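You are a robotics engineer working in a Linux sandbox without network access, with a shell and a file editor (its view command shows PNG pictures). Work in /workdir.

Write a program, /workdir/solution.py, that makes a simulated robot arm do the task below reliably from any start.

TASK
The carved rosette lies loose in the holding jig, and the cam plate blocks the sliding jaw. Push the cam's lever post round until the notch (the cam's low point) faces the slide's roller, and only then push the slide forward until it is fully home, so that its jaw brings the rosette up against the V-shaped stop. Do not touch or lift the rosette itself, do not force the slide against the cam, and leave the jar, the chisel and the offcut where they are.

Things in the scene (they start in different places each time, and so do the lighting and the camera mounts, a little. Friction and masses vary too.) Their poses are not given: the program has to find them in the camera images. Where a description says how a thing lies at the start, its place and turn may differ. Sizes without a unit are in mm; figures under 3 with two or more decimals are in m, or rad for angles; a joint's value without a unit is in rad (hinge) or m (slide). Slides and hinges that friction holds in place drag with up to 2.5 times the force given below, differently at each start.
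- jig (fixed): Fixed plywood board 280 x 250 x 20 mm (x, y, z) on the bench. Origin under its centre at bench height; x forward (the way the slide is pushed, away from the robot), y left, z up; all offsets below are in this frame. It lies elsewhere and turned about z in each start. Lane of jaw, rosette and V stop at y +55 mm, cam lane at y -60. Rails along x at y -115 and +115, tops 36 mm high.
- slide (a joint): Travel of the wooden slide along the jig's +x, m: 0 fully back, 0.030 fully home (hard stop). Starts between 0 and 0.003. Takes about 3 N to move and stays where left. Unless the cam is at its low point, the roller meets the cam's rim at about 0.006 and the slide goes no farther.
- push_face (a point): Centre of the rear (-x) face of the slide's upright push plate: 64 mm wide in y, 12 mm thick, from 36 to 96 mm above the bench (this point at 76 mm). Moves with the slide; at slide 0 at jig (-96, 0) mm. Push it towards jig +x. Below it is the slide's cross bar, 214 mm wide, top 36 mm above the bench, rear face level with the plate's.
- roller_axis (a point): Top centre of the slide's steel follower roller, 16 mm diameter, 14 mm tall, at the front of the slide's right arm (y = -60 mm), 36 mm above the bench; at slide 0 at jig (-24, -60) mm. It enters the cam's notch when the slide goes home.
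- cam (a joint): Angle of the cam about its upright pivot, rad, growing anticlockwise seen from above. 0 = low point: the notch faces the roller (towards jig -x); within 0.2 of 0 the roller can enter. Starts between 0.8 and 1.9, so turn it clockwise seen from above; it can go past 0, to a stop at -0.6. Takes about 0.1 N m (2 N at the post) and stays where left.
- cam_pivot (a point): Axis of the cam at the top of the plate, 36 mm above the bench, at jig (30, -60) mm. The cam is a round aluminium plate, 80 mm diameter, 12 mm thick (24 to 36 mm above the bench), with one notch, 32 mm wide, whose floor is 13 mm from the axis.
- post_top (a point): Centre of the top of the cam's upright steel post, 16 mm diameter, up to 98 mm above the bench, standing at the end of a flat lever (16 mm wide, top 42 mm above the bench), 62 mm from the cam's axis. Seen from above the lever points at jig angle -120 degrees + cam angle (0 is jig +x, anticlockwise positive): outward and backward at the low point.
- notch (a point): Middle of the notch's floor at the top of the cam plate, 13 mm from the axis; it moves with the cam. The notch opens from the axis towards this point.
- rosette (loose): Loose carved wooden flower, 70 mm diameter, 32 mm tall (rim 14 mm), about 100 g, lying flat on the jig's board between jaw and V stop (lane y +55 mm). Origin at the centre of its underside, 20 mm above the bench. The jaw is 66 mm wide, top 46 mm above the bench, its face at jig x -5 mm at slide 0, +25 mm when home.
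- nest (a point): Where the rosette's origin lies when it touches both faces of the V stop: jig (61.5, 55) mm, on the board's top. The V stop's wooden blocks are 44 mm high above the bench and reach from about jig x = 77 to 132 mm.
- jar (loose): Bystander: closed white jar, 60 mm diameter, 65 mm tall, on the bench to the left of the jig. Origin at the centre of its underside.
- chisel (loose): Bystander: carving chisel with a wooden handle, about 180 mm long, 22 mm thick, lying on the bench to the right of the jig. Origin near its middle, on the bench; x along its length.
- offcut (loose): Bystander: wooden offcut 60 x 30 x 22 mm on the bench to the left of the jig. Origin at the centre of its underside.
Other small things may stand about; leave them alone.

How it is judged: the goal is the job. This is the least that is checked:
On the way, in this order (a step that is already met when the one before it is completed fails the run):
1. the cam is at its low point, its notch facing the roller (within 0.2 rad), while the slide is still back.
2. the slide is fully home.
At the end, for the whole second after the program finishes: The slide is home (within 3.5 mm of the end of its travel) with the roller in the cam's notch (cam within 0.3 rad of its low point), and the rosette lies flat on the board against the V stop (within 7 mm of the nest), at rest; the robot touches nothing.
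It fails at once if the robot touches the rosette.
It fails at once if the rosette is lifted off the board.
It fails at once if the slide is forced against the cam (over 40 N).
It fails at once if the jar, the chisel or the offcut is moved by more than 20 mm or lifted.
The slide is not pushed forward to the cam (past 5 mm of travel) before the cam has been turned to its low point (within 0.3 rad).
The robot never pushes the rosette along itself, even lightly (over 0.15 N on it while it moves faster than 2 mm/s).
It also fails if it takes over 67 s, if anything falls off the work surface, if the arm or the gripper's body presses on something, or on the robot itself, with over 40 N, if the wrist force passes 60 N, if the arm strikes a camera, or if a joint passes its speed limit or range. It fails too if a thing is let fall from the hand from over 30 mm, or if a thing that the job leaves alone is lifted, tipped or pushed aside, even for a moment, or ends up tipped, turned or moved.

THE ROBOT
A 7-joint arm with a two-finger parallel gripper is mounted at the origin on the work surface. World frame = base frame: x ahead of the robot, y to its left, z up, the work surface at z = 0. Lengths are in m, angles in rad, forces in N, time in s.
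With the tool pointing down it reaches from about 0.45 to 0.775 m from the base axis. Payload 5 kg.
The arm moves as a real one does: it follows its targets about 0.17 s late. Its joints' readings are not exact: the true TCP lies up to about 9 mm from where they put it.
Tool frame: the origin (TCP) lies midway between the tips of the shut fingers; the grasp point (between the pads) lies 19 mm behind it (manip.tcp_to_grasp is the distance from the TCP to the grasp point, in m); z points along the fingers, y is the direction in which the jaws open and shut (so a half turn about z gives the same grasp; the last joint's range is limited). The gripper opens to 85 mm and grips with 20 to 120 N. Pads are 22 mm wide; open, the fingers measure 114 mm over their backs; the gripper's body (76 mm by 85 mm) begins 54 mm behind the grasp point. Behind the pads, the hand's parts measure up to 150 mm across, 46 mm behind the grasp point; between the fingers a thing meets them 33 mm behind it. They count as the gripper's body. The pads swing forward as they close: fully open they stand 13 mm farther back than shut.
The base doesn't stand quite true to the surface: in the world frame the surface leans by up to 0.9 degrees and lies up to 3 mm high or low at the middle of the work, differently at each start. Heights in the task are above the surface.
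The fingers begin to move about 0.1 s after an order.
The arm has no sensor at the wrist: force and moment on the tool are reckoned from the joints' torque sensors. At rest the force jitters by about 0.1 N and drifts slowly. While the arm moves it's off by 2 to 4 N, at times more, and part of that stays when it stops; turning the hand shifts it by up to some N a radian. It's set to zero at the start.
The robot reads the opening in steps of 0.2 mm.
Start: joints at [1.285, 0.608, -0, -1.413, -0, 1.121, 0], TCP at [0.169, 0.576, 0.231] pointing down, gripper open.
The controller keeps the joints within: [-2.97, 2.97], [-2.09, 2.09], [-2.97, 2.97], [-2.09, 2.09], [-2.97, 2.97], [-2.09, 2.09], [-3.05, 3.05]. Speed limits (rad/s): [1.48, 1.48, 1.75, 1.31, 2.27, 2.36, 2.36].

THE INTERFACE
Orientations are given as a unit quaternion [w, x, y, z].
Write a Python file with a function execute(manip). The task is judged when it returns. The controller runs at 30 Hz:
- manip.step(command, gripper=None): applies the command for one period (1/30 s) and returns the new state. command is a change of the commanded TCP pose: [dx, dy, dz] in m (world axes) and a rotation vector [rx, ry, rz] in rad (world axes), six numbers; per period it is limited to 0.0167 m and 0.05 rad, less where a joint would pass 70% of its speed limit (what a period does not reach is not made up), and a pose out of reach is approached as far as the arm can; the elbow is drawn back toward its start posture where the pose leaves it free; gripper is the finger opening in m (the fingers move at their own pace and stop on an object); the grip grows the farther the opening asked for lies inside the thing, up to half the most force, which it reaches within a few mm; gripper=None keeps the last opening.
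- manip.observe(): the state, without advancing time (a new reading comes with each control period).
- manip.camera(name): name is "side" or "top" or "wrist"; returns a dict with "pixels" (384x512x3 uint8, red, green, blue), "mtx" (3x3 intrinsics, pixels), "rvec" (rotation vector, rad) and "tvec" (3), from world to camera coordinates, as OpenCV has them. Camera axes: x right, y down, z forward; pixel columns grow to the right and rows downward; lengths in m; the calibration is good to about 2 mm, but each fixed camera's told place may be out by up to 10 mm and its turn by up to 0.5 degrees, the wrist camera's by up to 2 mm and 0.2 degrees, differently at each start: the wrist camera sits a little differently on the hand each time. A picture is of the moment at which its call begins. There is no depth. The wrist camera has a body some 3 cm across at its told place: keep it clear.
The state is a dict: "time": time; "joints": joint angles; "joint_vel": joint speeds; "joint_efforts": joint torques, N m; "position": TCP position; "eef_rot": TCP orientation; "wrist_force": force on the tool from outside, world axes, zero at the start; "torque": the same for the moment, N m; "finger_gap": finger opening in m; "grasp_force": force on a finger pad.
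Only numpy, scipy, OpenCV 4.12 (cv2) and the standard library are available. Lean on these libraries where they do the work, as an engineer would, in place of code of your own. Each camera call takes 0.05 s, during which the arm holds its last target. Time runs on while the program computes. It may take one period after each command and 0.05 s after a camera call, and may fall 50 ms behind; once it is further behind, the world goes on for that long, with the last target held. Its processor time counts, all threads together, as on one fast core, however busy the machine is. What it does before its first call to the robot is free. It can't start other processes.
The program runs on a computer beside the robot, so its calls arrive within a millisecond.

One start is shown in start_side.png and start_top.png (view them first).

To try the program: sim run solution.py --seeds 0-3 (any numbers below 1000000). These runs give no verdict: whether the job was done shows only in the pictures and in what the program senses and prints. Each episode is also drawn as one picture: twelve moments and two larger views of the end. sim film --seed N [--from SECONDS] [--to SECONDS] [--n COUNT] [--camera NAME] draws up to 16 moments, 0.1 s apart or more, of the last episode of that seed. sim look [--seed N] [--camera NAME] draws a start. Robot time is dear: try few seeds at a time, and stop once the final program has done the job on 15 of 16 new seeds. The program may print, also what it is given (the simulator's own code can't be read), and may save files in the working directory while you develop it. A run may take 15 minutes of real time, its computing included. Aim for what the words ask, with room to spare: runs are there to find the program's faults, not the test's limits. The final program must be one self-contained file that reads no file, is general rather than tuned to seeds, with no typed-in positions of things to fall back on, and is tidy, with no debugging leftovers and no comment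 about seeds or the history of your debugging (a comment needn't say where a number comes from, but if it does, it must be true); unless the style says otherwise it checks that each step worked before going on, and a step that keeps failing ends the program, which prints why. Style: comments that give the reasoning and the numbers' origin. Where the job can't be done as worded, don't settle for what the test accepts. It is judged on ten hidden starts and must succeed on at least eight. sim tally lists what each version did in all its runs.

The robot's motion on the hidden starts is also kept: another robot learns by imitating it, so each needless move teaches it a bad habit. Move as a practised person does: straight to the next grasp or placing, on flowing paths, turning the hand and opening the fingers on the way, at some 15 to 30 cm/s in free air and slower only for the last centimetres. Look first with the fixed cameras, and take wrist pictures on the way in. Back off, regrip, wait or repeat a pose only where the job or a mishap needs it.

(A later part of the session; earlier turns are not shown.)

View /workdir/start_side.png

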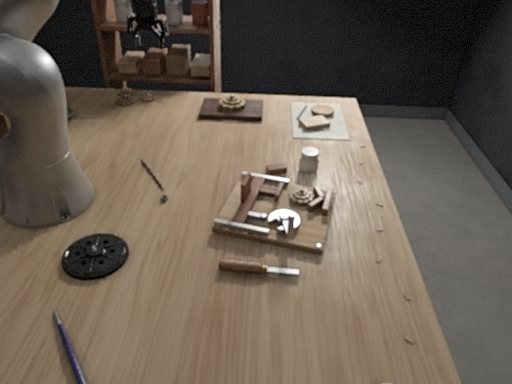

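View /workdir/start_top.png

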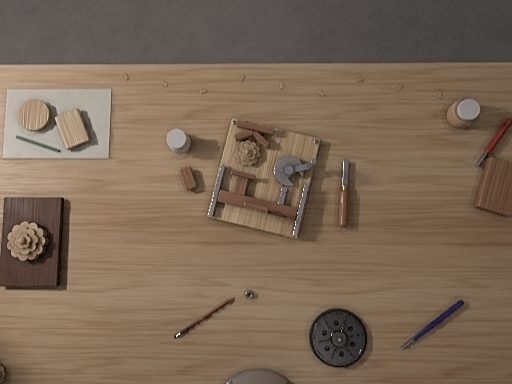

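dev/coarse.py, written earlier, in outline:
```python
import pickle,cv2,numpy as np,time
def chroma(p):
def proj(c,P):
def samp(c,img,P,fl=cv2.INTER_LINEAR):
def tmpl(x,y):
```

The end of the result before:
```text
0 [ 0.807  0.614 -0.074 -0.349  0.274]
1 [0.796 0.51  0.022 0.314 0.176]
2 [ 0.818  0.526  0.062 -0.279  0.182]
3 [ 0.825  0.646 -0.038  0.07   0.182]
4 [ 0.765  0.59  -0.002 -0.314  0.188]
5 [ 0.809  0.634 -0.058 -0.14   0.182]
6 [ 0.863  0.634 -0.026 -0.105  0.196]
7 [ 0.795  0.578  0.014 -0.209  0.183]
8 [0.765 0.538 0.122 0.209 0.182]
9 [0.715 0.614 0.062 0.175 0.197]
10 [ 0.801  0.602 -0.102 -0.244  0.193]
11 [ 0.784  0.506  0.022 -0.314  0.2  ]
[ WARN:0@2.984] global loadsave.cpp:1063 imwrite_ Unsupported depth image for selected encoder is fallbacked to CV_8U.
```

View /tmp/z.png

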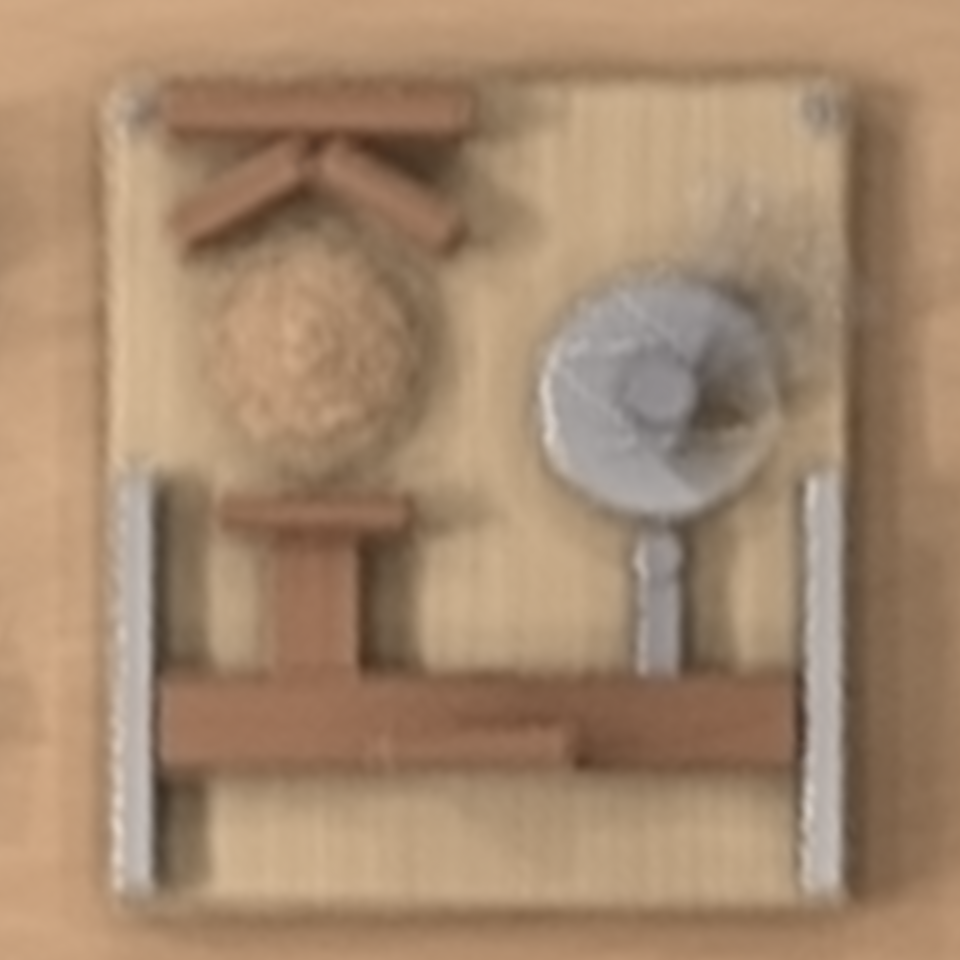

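```bash
cd /workdir; (sed '/__main__/,$d' dev/coarse.py; cat <<'E'
from scipy.spatial.transform import Rotation as R
def execute(manip):
    s=manip.observe(); top=manip.camera('top'); sc,x,y,a=coarse(top)
    J=lambda u,v,z:np.array([x+u*np.cos(a)-v*np.sin(a),y+u*np.sin(a)+v*np.cos(a),z])
    p=s['position'].copy(); yaw=[2*np.arctan2(s['eef_rot'][2],s['eef_rot'][1])]
    pics=[];log=[]
    def go(q,yw,T,shots=()):
        n=int(T*30);p0=p.copy();y0=yaw[0]
        for i in range(1,n+1):
            u=i/n;u=u*u*(3-2*u); t=p0+(q-p0)*u; w=y0+(yw-y0)*u
            st=manip.step([*(t-p),0,0,w-yaw[0]],0.0);p[:]=t;yaw[0]=w
            log.append([st['time'],*p,*st['position'],*st['wrist_force']])
            if n-i in shots: pics.append((manip.observe(),manip.camera('wrist')))
    go(J(.09,-.08,.19),a+.8,3.6,(36,24,12))
    go(p.copy(),yaw[0],.5,(0,))
    go(J(.09,-.08,.125),a+.8,.8,(0,))
    go(J(.02,-.125,.125),a-.5,1.5)
    go(p.copy(),yaw[0],.5,(0,))
    side=manip.camera('side')
    go(J(-.06,0,.15),a,1.2)
    go(p.copy(),yaw[0],.5,(0,))
    name='/workdir/data/h_%d.pkl'%round(x*1000)
    pickle.dump(dict(top=top,pose=(x,y,a),pics=pics,log=np.array(log),side=side),open(name,'wb'));print(name)
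E
) > dev/hover.py; sim run dev/hover.py --seeds 4-6; cat > dev/v3.py <<'E'
import pickle,cv2,numpy as np,glob
np.set_printoptions(precision=4,suppress=True,linewidth=150)
for f in sorted(glob.glob('data/h_*')):
    d=pickle.load(open(f,'rb'))
    ims=[c['pixels'] for s,c in d['pics']]+[cv2.resize(d['side']['pixels'][100:228,220:391],(512,384)),d['top']['pixels']]
    cv2.imwrite('/tmp/%s.png'%f[5:-4],np.vstack([np.hstack(ims[i:i+3]) for i in (0,3,6)])[...,::-1])
L=d['log']; print(np.c_[L[:,:4],L[:,4:7]-L[:,1:4],L[:,7:]][::7])
E
python3 dev/v3.py; ls /tmp/h_*
```

```text
seed 4: ran (10.49 s, 0.14 s of it while the program computed)
  peaks (forces smoothed over 0.04 s; joint_speed as a share of its limit): {'wrist_N': 2.53, 'joint_speed': 0.46}
  printed:
    /workdir/data/h_590.pkl
seed 5: ran (10.48 s, 0.13 s of it while the program computed)
  peaks (forces smoothed over 0.04 s; joint_speed as a share of its limit): {'wrist_N': 2.75, 'joint_speed': 0.52}
  printed:
    /workdir/data/h_634.pkl
seed 6: ran (10.47 s, 0.12 s of it while the program computed)
  peaks (forces smoothed over 0.04 s; joint_speed as a share of its limit): {'wrist_N': 2.67, 'joint_speed': 0.49}
  printed:
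    /workdir/data/h_634.pkl
seed 4 drawn, picture: /workdir/pics/film_15_4.png
seed 5 drawn, picture: /workdir/pics/film_15_5.png
seed 6 drawn, picture: /workdir/pics/film_15_6.png
3 run
[[ 0.2083  0.1693  0.5755  0.2313 -0.0001  0.0002  0.     -0.0193  0.0323  0.0725]
 [ 0.4417  0.1777  0.5648  0.2307 -0.0062  0.0078  0.0004 -0.4077  1.228  -0.9575]
 [ 0.675   0.1978  0.5394  0.2292 -0.0137  0.0175  0.001  -1.8698  1.7545  0.4176]
 [ 0.9083  0.2279  0.5014  0.2269 -0.0201  0.026   0.0016 -0.1593  0.1054 -1.1288]
 [ 1.1417  0.2661  0.453   0.224  -0.0253  0.0329  0.002  -1.8709  0.0595  1.886 ]
 [ 1.375   0.3107  0.3966  0.2206 -0.0293  0.0384  0.0023 -1.0477  1.0729  0.8197]
 [ 1.6083  0.3599  0.3344  0.2169 -0.0322  0.0424  0.0025 -1.2191  1.2392 -0.8507]
 [ 1.8417  0.4119  0.2686  0.213  -0.0339  0.0449  0.0027 -1.8518 -1.0939 -1.4836]
 [ 2.075   0.4649  0.2016  0.2089 -0.0346  0.0459  0.0027 -1.4988 -0.9989  0.1248]
 [ 2.3083  0.5171  0.1355  0.205  -0.0341  0.0453  0.0027 -0.2255 -0.2966  0.1522]
 [ 2.5417  0.5668  0.0727  0.2012 -0.0324  0.0431  0.0027  1.0873  0.2127  1.688 ]
 [ 2.825   0.6122  0.0153  0.1978 -0.0277  0.0365  0.0023  1.086  -2.3447 -1.0386]
 [ 3.1083  0.6514 -0.0343  0.1948 -0.0177  0.0236  0.0015  3.1948 -3.2211  0.9592]
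 [ 3.3417  0.6827 -0.074   0.1925 -0.0196  0.0257  0.0017  0.5306 -0.9776  0.3934]
 [ 3.625   0.7044 -0.1014  0.1908 -0.0111  0.0143  0.0008  0.1915 -1.6907 -0.6793]
 [ 3.8583  0.7146 -0.1143  0.19   -0.0062  0.008   0.0005 -0.5784 -0.869  -0.359 ]
 [ 4.0917  0.7151 -0.115   0.19   -0.0007  0.0008 -0.      1.1556 -1.7877  0.6183]
 [ 4.325   0.7151 -0.115   0.19   -0.0001  0.0001 -0.      1.076  -1.7868  0.3149]
 [ 4.6083  0.7151 -0.115   0.1852  0.     -0.      0.0044  0.2342 -2.7974  1.1553]
 [ 4.8417  0.7151 -0.115   0.1616  0.0001 -0.      0.0159  1.6948  0.2058  0.8446]
 [ 5.075   0.7151 -0.115   0.1352  0.0001 -0.      0.0171 -0.6471 -2.1448  0.0709]
 [ 5.3583  0.715  -0.115   0.125   0.      0.0001  0.0034 -0.9226 -0.4221  0.5797]
 [ 5.5917  0.7089 -0.1181  0.125   0.0044  0.0023  0.0002  2.0553 -1.8528  0.6425]
 [ 5.825   0.6959 -0.1247  0.125   0.0088  0.0045 -0.      1.2917 -3.076   0.6692]
 [ 6.0583  0.6792 -0.1331  0.125   0.0112  0.0057 -0.0001  2.7443 -2.4435  0.095 ]
 [ 6.2917  0.6623 -0.1416  0.125   0.0113  0.0057 -0.0001  2.6135 -4.9791  0.4208]
 [ 6.525   0.6486 -0.1485  0.125   0.0091  0.0046 -0.      0.0862 -6.3385 -1.131 ]
 [ 6.7583  0.6413 -0.1522  0.125   0.0046  0.0023  0.      1.5378 -5.9686 -1.6595]
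 [ 6.9917  0.6408 -0.1524  0.125   0.0005  0.0002  0.      0.9803 -5.9714  0.1161]
 [ 7.225   0.6408 -0.1524  0.125   0.      0.     -0.     -0.3959 -7.0375  1.0533]
 [ 7.5583  0.6385 -0.1479  0.1259  0.0021 -0.0042 -0.0008  1.8525 -7.7018  0.8521]
 [ 7.7917  0.626  -0.1228  0.1306  0.0086 -0.0172 -0.0033  1.4218 -8.1138  1.1382]
 [ 8.025   0.6076 -0.0861  0.1375  0.0125 -0.0246 -0.0046 -0.0811 -6.5696 -1.6941]
 [ 8.2583  0.5892 -0.0493  0.1444  0.0124 -0.0241 -0.0045  1.385  -5.2411 -0.8569]
 [ 8.4917  0.5766 -0.0243  0.1491  0.0083 -0.0159 -0.003   2.312  -4.3882  0.4365]
 [ 8.725   0.5743 -0.0197  0.15    0.0015 -0.0028 -0.0005  1.7044 -4.7662  1.3154]
 [ 8.9583  0.5743 -0.0197  0.15    0.0001 -0.0002 -0.      1.2773 -4.9498  0.1798]]
/tmp/h_590.png
/tmp/h_634.png
```

View /tmp/h_590.png

View /tmp/h_634.png

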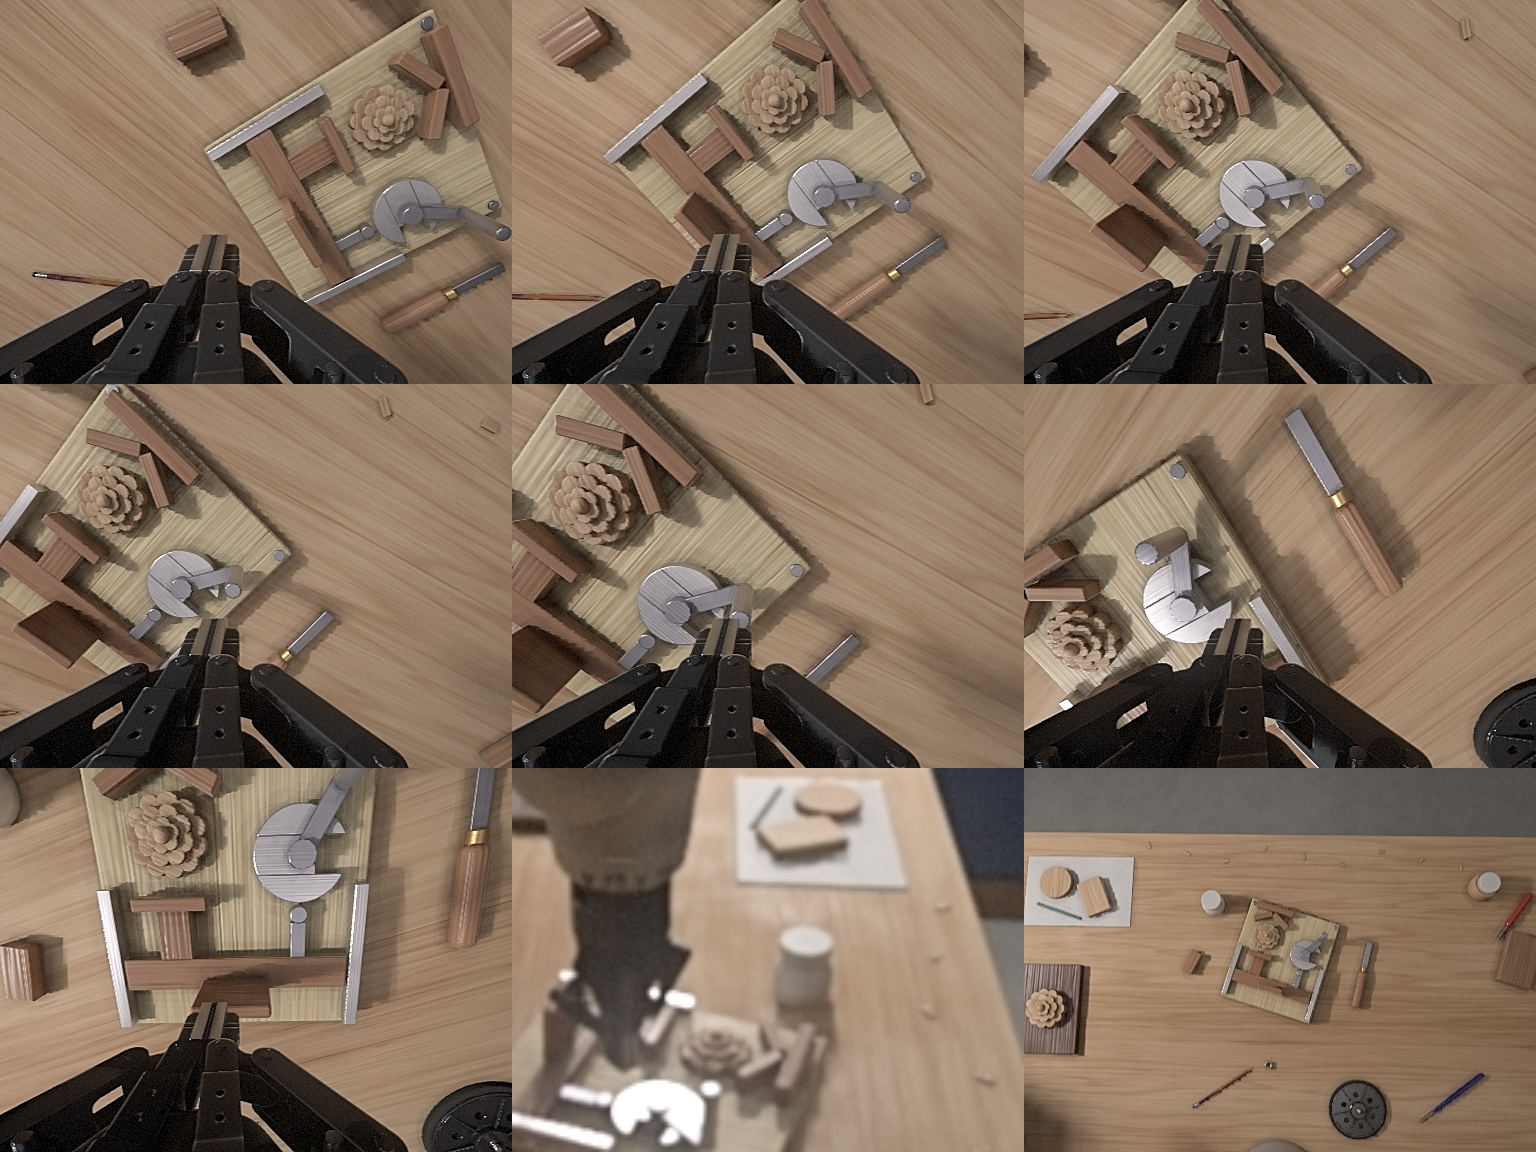

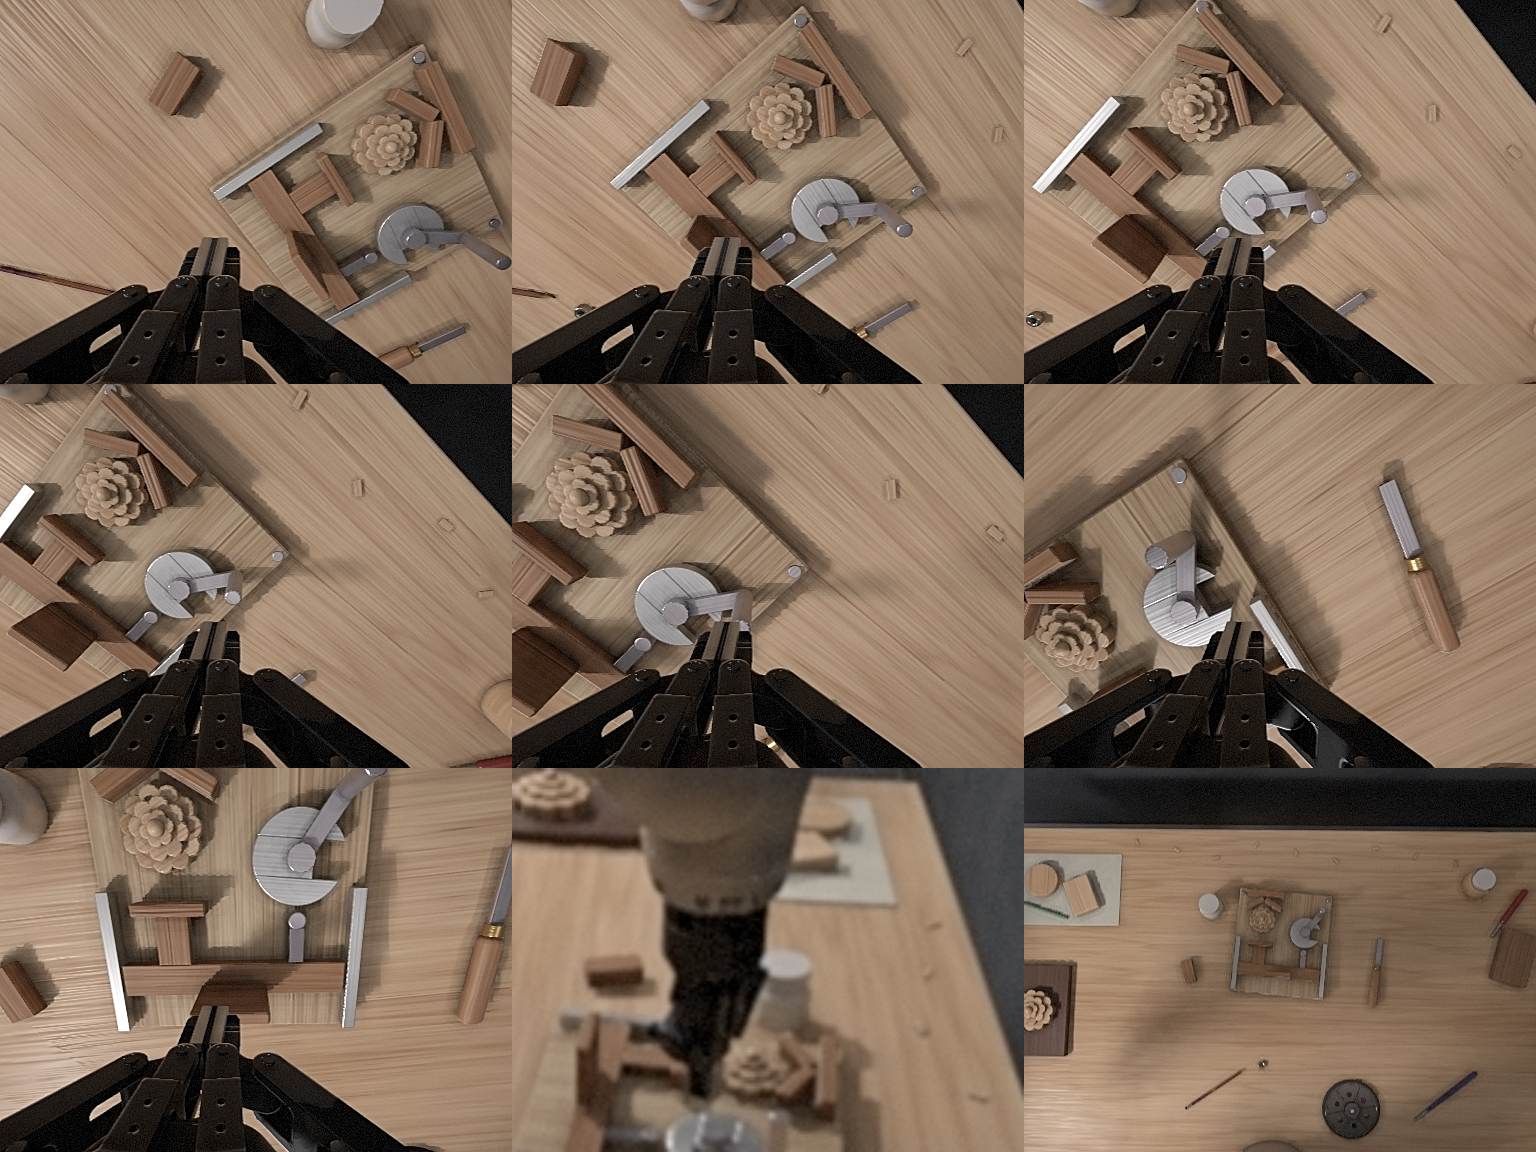

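```bash
cd /workdir; cat > dev/v4.py <<'E'
import sys; sys.path.insert(0,'dev')
from coarse import *
d=pickle.load(open('data/h_590.pkl','rb')); x,y,a=d['pose']; out=[]
for k,z in ((6,.036),(1,.036)):
    c=d['pics'][k][1]
    g=np.arange(160,-160,-1/3)/1000; U,V=np.meshgrid(g,g,indexing='ij')
    im=samp(c,c['pixels'],np.dstack([x+U*np.cos(a)-V*np.sin(a),y+U*np.sin(a)+V*np.cos(a),U*0+z]),cv2.INTER_CUBIC)[...,::-1].copy()
    out.append(im)
cv2.imwrite('/tmp/z.png',np.hstack(out))
E
python3 dev/v4.py
```

View /tmp/z.png

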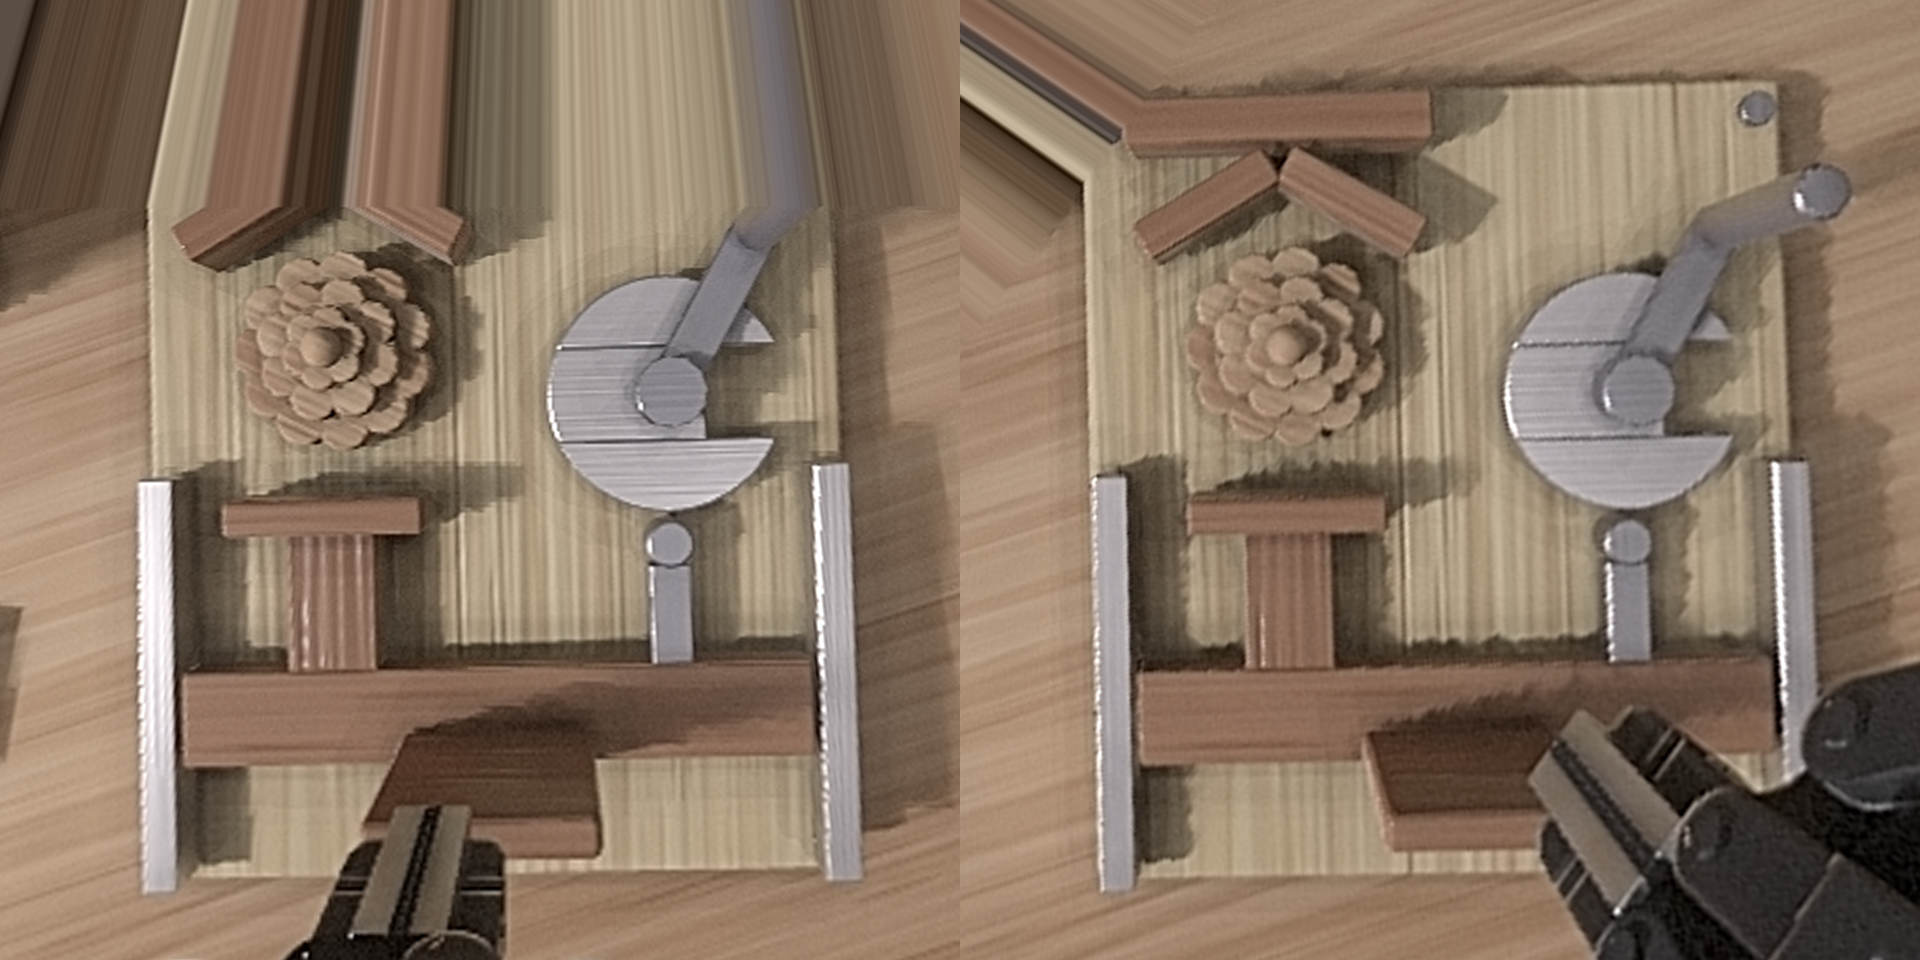

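```bash
cd /workdir; cat > dev/vision.py <<'E'
from dataclasses import dataclass, replace

import cv2
import numpy as np
from scipy.interpolate import BSpline
from scipy.optimize import least_squares
from scipy.spatial.transform import Rotation

cv2.setNumThreads(1)  # all threads' time is charged, so more of them gain nothing

MM = 1e-3
DT = 1 / 30

# ---- The jig, in its own frame, as the task gives it ----
DECK = 36 * MM  # top of cam plate, rails, cross bar and roller
PIVOT = np.array([30, -60, 0]) * MM
LEVER_LENGTH = 62 * MM
LEVER_AT_LOW = np.radians(-120)
POST_RADIUS = 8 * MM
POST_TOP = 98 * MM
PLATE_X = -96 * MM  # push face at slide 0
PLATE_TOP = 96 * MM
HOME = 30 * MM
NEST = np.array([61.5, 55, 20]) * MM


class Failure(Exception):
    """A step did not work and trying again will not help."""


def spin(angle):
    return Rotation.from_rotvec([0, 0, angle])


@dataclass(frozen=True)
class Jig:
    """The jig's pose in the frame the arm believes in, and its two joints."""
    origin: np.ndarray
    yaw: float
    tilt: tuple = (0.0, 0.0)
    slide: float = 1.5 * MM  # middle of the starting range
    cam: float = 0.0

    def to_world(self, points):
        turn = Rotation.from_rotvec([*self.tilt, 0]) * spin(self.yaw)
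        return points @ turn.as_matrix().T + self.origin

    def place(self, points, part):
        """World position of model points, each carried by its part."""
        points = points.copy()
        points[part == SLIDE, 0] += self.slide
        points[part == CAM] = spin(self.cam).apply(points[part == CAM]) + PIVOT
        return self.to_world(points)


# ---------------------------------------------------------------- vision

FIXED, SLIDE, CAM = range(3)


def outline():
    """Points along the top edges of the jig's parts: (points, normals, part).

    Sizes (mm) that the task does not give were measured in wrist pictures.
    The cam's points are relative to its pivot, at its low point.
    """
    rows = []

    def line(part, z, a, b):
        a, b = np.array(a, float), np.array(b, float)
        length = np.linalg.norm(b - a)
        normal = np.array([b[1] - a[1], a[0] - b[0]]) / length
        count = max(2, round(length / 6))
        for u in (np.arange(count) + 0.5) / count:
            rows.append([*(a + u * (b - a)), z, *normal, 0, part])

    def arc(part, z, centre, radius, half_angle, count):
        for a in half_angle * ((np.arange(count) + 0.5) * 2 / count - 1):
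            normal = np.array([np.cos(a), np.sin(a)])
            rows.append([*(centre + radius * normal), z, *normal, 0, part])

    def box(part, z, x0, x1, y0, y1):
        corners = [(x0, y0), (x1, y0), (x1, y1), (x0, y1)]
        for i in range(4):
            line(part, z, corners[i - 1], corners[i])

    box(FIXED, 36, -135, 5, 109, 121)  # rails
    box(FIXED, 36, -135, 5, -121, -109)
    box(FIXED, 44, 118, 132, 5, 105)  # block behind the V
    for side in (1, -1):
        line(FIXED, 44, (99, 55 + 5 * side), (78.5, 55 + 40.5 * side))  # V faces
        line(SLIDE, 36, (-96, 36 * side), (-96, 105 * side))  # cross bar, rear
        line(CAM, 36, (-35, 16 * side), (-15, 16 * side))  # notch walls
    line(SLIDE, 36, (-64, -105), (-64, 105))  # cross bar, front
    box(SLIDE, 46, -17, -5, 22, 88)  # jaw
    box(SLIDE, 96, -96, -84, -32, 32)  # push plate
    arc(SLIDE, 36, (-24, -60), 8, np.pi, 10)  # roller
    arc(CAM, 36, (0, 0), 40, np.radians(152), 44)  # rim, leaving out the notch
    along = np.array([np.cos(LEVER_AT_LOW), np.sin(LEVER_AT_LOW)])
    across = np.array([-along[1], along[0]])
    for side in (8, -8):
        line(CAM, 42, 15 * along + side * across, 55 * along + side * across)  # lever
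    arc(CAM, 98, 62 * along, 8, np.pi, 14)  # post top
    rows = np.array(rows)
    return rows[:, :3] * MM, rows[:, 3:6], rows[:, 6].astype(int)


EDGE_POINTS, EDGE_NORMALS, EDGE_PART = outline()

# Pixels that the shut gripper covers in a wrist picture, with a margin.
GRIPPER_PIXELS = np.array([(0, 310), (120, 268), (168, 268), (176, 240), (194, 226), (234, 226),
                           (248, 240), (252, 270), (284, 270), (450, 384), (0, 384)])


class Picture:
    """A camera picture as log colour ratios, which light and shade hardly change.

    Against the plywood, metal is low in both red/green and green/blue, and the
    dark wood of slide and V stop is high in red/green.
    """

    def __init__(self, shot, wrist):
        log = np.log(cv2.GaussianBlur(shot["pixels"].astype(np.float32), (0, 0), 0.7) + 8)
        self.colour = log[..., :2] - log[..., 1:]
        self.shade = log[..., 1]
        self.clear = np.ones(self.shade.shape, np.float32)
        if wrist:
            cv2.fillPoly(self.clear, [GRIPPER_PIXELS], 0)
        self.matrix = shot["mtx"] @ np.c_[Rotation.from_rotvec(shot["rvec"]).as_matrix(), shot["tvec"]]

    def project(self, points):
        q = points @ self.matrix[:, :3].T + self.matrix[:, 3]
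        return q[..., :2] / q[..., 2:]

    @staticmethod
    def sample(image, pixels):
        """Values at a 2-D array of pixel positions; zero outside the picture."""
        return cv2.remap(image, pixels.astype(np.float32), None, cv2.INTER_LINEAR)

    def colour_at(self, points):
        """Colour at world points relative to their median; zero where hidden."""
        pixels = self.project(points)
        seen = self.sample(self.clear, pixels) > 0.99
        if not seen.any():
            raise Failure("the jig is out of the camera's view")
        colour = self.sample(self.colour, pixels)
        return (colour - np.median(colour[seen], axis=0)) * seen[..., None]


CELL = 4 * MM  # grid of the coarse search
TEMPLATE_HALF = 42  # cells; covers the board at any turn


def template(yaw):
    """The jig's expected colours from above, turned by yaw."""
    grid = np.arange(-TEMPLATE_HALF, TEMPLATE_HALF + 1) * CELL / MM
    u, v = np.meshgrid(grid, grid, indexing="ij")
    x, y = u * np.cos(yaw) + v * np.sin(yaw), v * np.cos(yaw) - u * np.sin(yaw)

    def box(x0, x1, y0, y1):
        return (x > x0) & (x < x1) & (y > y0) & (y < y1)

    metal = (box(-135, 5, 109, 121) | box(-135, 5, -121, -109) | box(-64, -16, -67, -53)
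             | (np.hypot(x - 30, y + 60) < 40))
    wood = box(-96, -64, -107, 107) | box(-64, -17, 40, 70) | box(-17, -5, 22, 88) | box(105, 132, 5, 105)
    colour = np.dstack([1.0 * wood - metal, 0.3 * wood - 1.5 * metal])
    return cv2.GaussianBlur(colour.astype(np.float32), (0, 0), 0.8)


def search_jig(picture, centre, reach, yaws):
    """Match the template within reach of centre. Returns (jig, correlation)."""
    half = round(reach / CELL)
    grid = np.arange(-half - TEMPLATE_HALF, half + TEMPLATE_HALF + 1) * CELL
    x, y = np.meshgrid(centre[0] + grid, centre[1] + grid, indexing="ij")
    view = picture.colour_at(np.dstack([x, y, np.full_like(x, centre[2] + DECK)]))
    matches = []
    for yaw in yaws:
        _, score, _, (col, row) = cv2.minMaxLoc(cv2.matchTemplate(view, template(yaw), cv2.TM_CCOEFF_NORMED))
        matches.append((score, yaw, row - half, col - half))
    score, yaw, row, col = max(matches)
    return Jig(centre + CELL * np.array([row, col, 0]), yaw), score


def search_cam(picture, jig):
    """The cam angle at which lever and post look like metal and the notch does not."""
    lever = [(r, LEVER_AT_LOW + side * MM / r, 42 * MM)
             for r in np.array([44, 49, 54]) * MM for side in (-4, 0, 4)]
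    post = [(LEVER_LENGTH, LEVER_AT_LOW + da, POST_TOP) for da in (-0.06, 0, 0.06)]
    notch = [(r, np.pi + side * MM / r, DECK) for r in np.array([22, 28, 34]) * MM for side in (-9, -3, 3, 9)]
    radius, bearing, z = np.array(lever + post + notch).T
    weight = np.r_[np.ones(len(lever + post)), -np.ones(len(notch))]
    angles = np.arange(-0.7, 2.2, 0.02)  # the cam's whole travel
    bearing = bearing + angles[:, None]
    points = np.dstack([radius * np.cos(bearing), radius * np.sin(bearing), z + 0 * bearing]) + PIVOT
    greyness = -picture.colour_at(jig.to_world(points))[..., 1]
    return replace(jig, cam=angles[np.argmax(greyness @ weight)])


def find_edges(picture, jig, span):
    """Look up to span pixels across each model edge for the picture's edge.

    Returns the indices of the visible model points, the pixels found for them
    and the edges' normals in the picture.
    """
    pixels = picture.project(jig.place(EDGE_POINTS, EDGE_PART))
    tangents = np.cross(EDGE_NORMALS, [0, 0, MM])
    along = picture.project(jig.place(EDGE_POINTS + tangents, EDGE_PART)) - pixels
    along /= np.linalg.norm(along, axis=1, keepdims=True)
    normals = along[:, ::-1] * [1, -1]
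    offsets = np.arange(-span - 1, span + 1.1, 0.5)
    probes = pixels[:, None] + offsets[:, None] * normals[:, None]
    seen = np.flatnonzero(picture.sample(picture.clear, probes).min(axis=1) > 0.99)
    # Colour tells a part's edge from grain and shadow; brightness is sharper.
    colour, shade = picture.sample(picture.colour, probes), picture.sample(picture.shade, probes)
    strength = (np.linalg.norm(colour[:, 4:] - colour[:, :-4], axis=2)
                + SHADE_WEIGHT * np.abs(shade[:, 3:-1] - shade[:, 1:-3]))
    found = pixels + offsets[2:-2][strength.argmax(axis=1), None] * normals
    return seen, found[seen], normals[seen]

SHADE_WEIGHT=0.5

def fit_jig(picture, guess, span):
    """Move the model onto the edges found within span pixels of it.

    Returns the jig and, for each part, how many of its points lie on an edge.
    """
    seen, found, normals = find_edges(picture, guess, span)
    points, part = EDGE_POINTS[seen], EDGE_PART[seen]
    # The unknowns' expected errors: origin, yaw, tilt, slide, cam.
    sigma = np.array([5 * MM, 5 * MM, 3 * MM, 0.02, 0.005, 0.005, 3 * MM, 0.1])

    def moved(x):
        d = x * sigma
        return Jig(guess.origin + d[:3], guess.yaw + d[3], tuple(guess.tilt + d[4:6]),
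                   guess.slide + d[6], guess.cam + d[7])

    def misses(x):
        return np.sum((picture.project(moved(x).place(points, part)) - found) * normals, axis=1)

    # Over so small a step the misses are linear in the unknowns, which keeps the fit quick.
    base = misses(np.zeros(8))
    slopes = np.column_stack([misses(unit * 0.01) - base for unit in np.eye(8)]) / 0.01
    slopes, target = np.vstack([slopes, np.eye(8)]), np.r_[base, np.zeros(8)]
    x = least_squares(lambda x: target + slopes @ x, np.zeros(8), lambda x: slopes.copy(),
                      loss="cauchy", f_scale=max(1.0, span / 4), max_nfev=12).x
    return moved(x), np.bincount(part[np.abs(misses(x)) < 1.2], minlength=3), np.bincount(part,minlength=3)
E
cat > dev/t1.py <<'E'
import sys,pickle,glob,time; sys.path.insert(0,'dev')
from vision import *
np.set_printoptions(precision=1,suppress=True,linewidth=150)
def show(j): return f'{j.origin*1e3} yaw {j.yaw:.3f} tilt {np.array(j.tilt)*1e3} slide {j.slide*1e3:.1f} cam {j.cam:.3f}'
def draw(c,j,s=2):
    P=Picture(c,1); im=cv2.resize(c['pixels'][...,::-1],None,fx=s,fy=s,interpolation=cv2.INTER_CUBIC)
    for p in P.project(j.place(EDGE_POINTS,EDGE_PART)): cv2.circle(im,tuple(np.round((p+.5)*s-.5).astype(int)),1,(0,255,0),-1)
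    cv2.polylines(im,[GRIPPER_PIXELS*s],1,(0,0,255))
    return im
if __name__=='__main__':
  ims=[]
  for f in sorted(glob.glob('data/h_*')):
    d=pickle.load(open(f,'rb')); T=Picture(d['top'],0); t=time.process_time()
    j0,sc=search_jig(T,np.array([.6,0,0]),.25,np.radians(np.arange(-60,61,3))); j0=search_cam(T,j0); print(show(j0),sc,time.process_time()-t)
    for s,c in d['pics']:
        t=time.process_time();P=Picture(c,1)
        j,sc=search_jig(P,j0.origin,.032,j0.yaw+np.array([-.035,0,.035])); j=search_cam(P,j); t1=time.process_time(); c0=j.cam
        for span in (8,5,3,3): j,n,m=fit_jig(P,j,span)
        print('  ',show(j),f'{c0:.2f} {sc:.2f}',n,m,f'{t1-t:.3f} {time.process_time()-t1:.3f}')
        ims.append(draw(c,j))
  cv2.imwrite('/tmp/z.png',np.vstack([np.hstack([ims[1],ims[6]]),np.hstack([ims[8],ims[12]])]))
E
OMP_NUM_THREADS=1 python3 dev/t1.py
```

View /tmp/z.png

```text
[588.   0.   0.] yaw -0.314 tilt [0. 0.] slide 1.5 cam 1.580 0.7728451490402222 0.15313654
   [587.8  -5.3  -4.1] yaw -0.287 tilt [-9.9 22.8] slide 3.3 cam 1.571 1.52 0.79 [121  71  68] [140 121  74] 0.012 0.018
   [586.2  -4.9  -4.9] yaw -0.288 tilt [-10.7  23.8] slide 3.3 cam 1.579 1.52 0.73 [104  70  70] [121  88  78] 0.011 0.015
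   [585.4  -4.3  -6.1] yaw -0.294 tilt [7.1 8.8] slide 2.9 cam 1.591 1.56 0.64 [76 84 62] [100 100  71] 0.011 0.013
   [585.   -4.1  -6. ] yaw -0.291 tilt [3.  5.9] slide 2.8 cam 1.585 1.64 0.59 [66 89 63] [ 73 103  73] 0.011 0.015
   [585.3  -3.9  -5.2] yaw -0.291 tilt [ 4.4 10.5] slide 2.7 cam 0.638 0.52 0.52 [26 37 32] [46 49 37] 0.011 0.014
   [591.5  -8.2   6.8] yaw -0.298 tilt [-1.  -4.6] slide 1.5 cam 1.393 1.32 0.48 [15  0 26] [26  0 64] 0.011 0.015
   [586.   -4.4  -4.5] yaw -0.289 tilt [-5.  17.7] slide 3.1 cam 1.582 1.56 0.76 [108  82  55] [110 102  64] 0.010 0.011
[632. -24.   0.] yaw -0.052 tilt [0. 0.] slide 1.5 cam 1.420 0.8645925521850586 0.1402690499999999
   [631.1 -29.9  -4.2] yaw -0.081 tilt [-18.1   6.3] slide 0.5 cam 1.504 1.54 0.82 [118  88  68] [133 108  74] 0.010 0.010
   [628.9 -28.6  -3.6] yaw -0.085 tilt [-6.4 29.5] slide 0.6 cam 1.493 1.52 0.72 [96 50 68] [118  71  78] 0.010 0.012
   [628.3 -27.7  -4.5] yaw -0.089 tilt [16. 15.] slide 0.4 cam 1.501 1.50 0.58 [86 64 54] [102  84  67] 0.010 0.012
   [628.6 -27.9  -3.5] yaw -0.089 tilt [9.8 7.8] slide 0.1 cam 1.510 1.44 0.54 [54 76 63] [ 71 102  72] 0.010 0.011
   [627.9 -27.5  -4. ] yaw -0.090 tilt [ 5.2 22.7] slide 0.2 cam 1.493 0.86 0.49 [29 36 43] [46 43 47] 0.010 0.013
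   [625.6 -27.4  -2.8] yaw -0.084 tilt [-5.7 36.8] slide 1.5 cam 1.468 1.20 0.45 [29  0 46] [30  0 63] 0.009 0.012
   [628.1 -27.5  -3.3] yaw -0.084 tilt [ 4.2 22. ] slide 0.6 cam 1.493 1.46 0.75 [106  74  62] [111 101  69] 0.010 0.012
```

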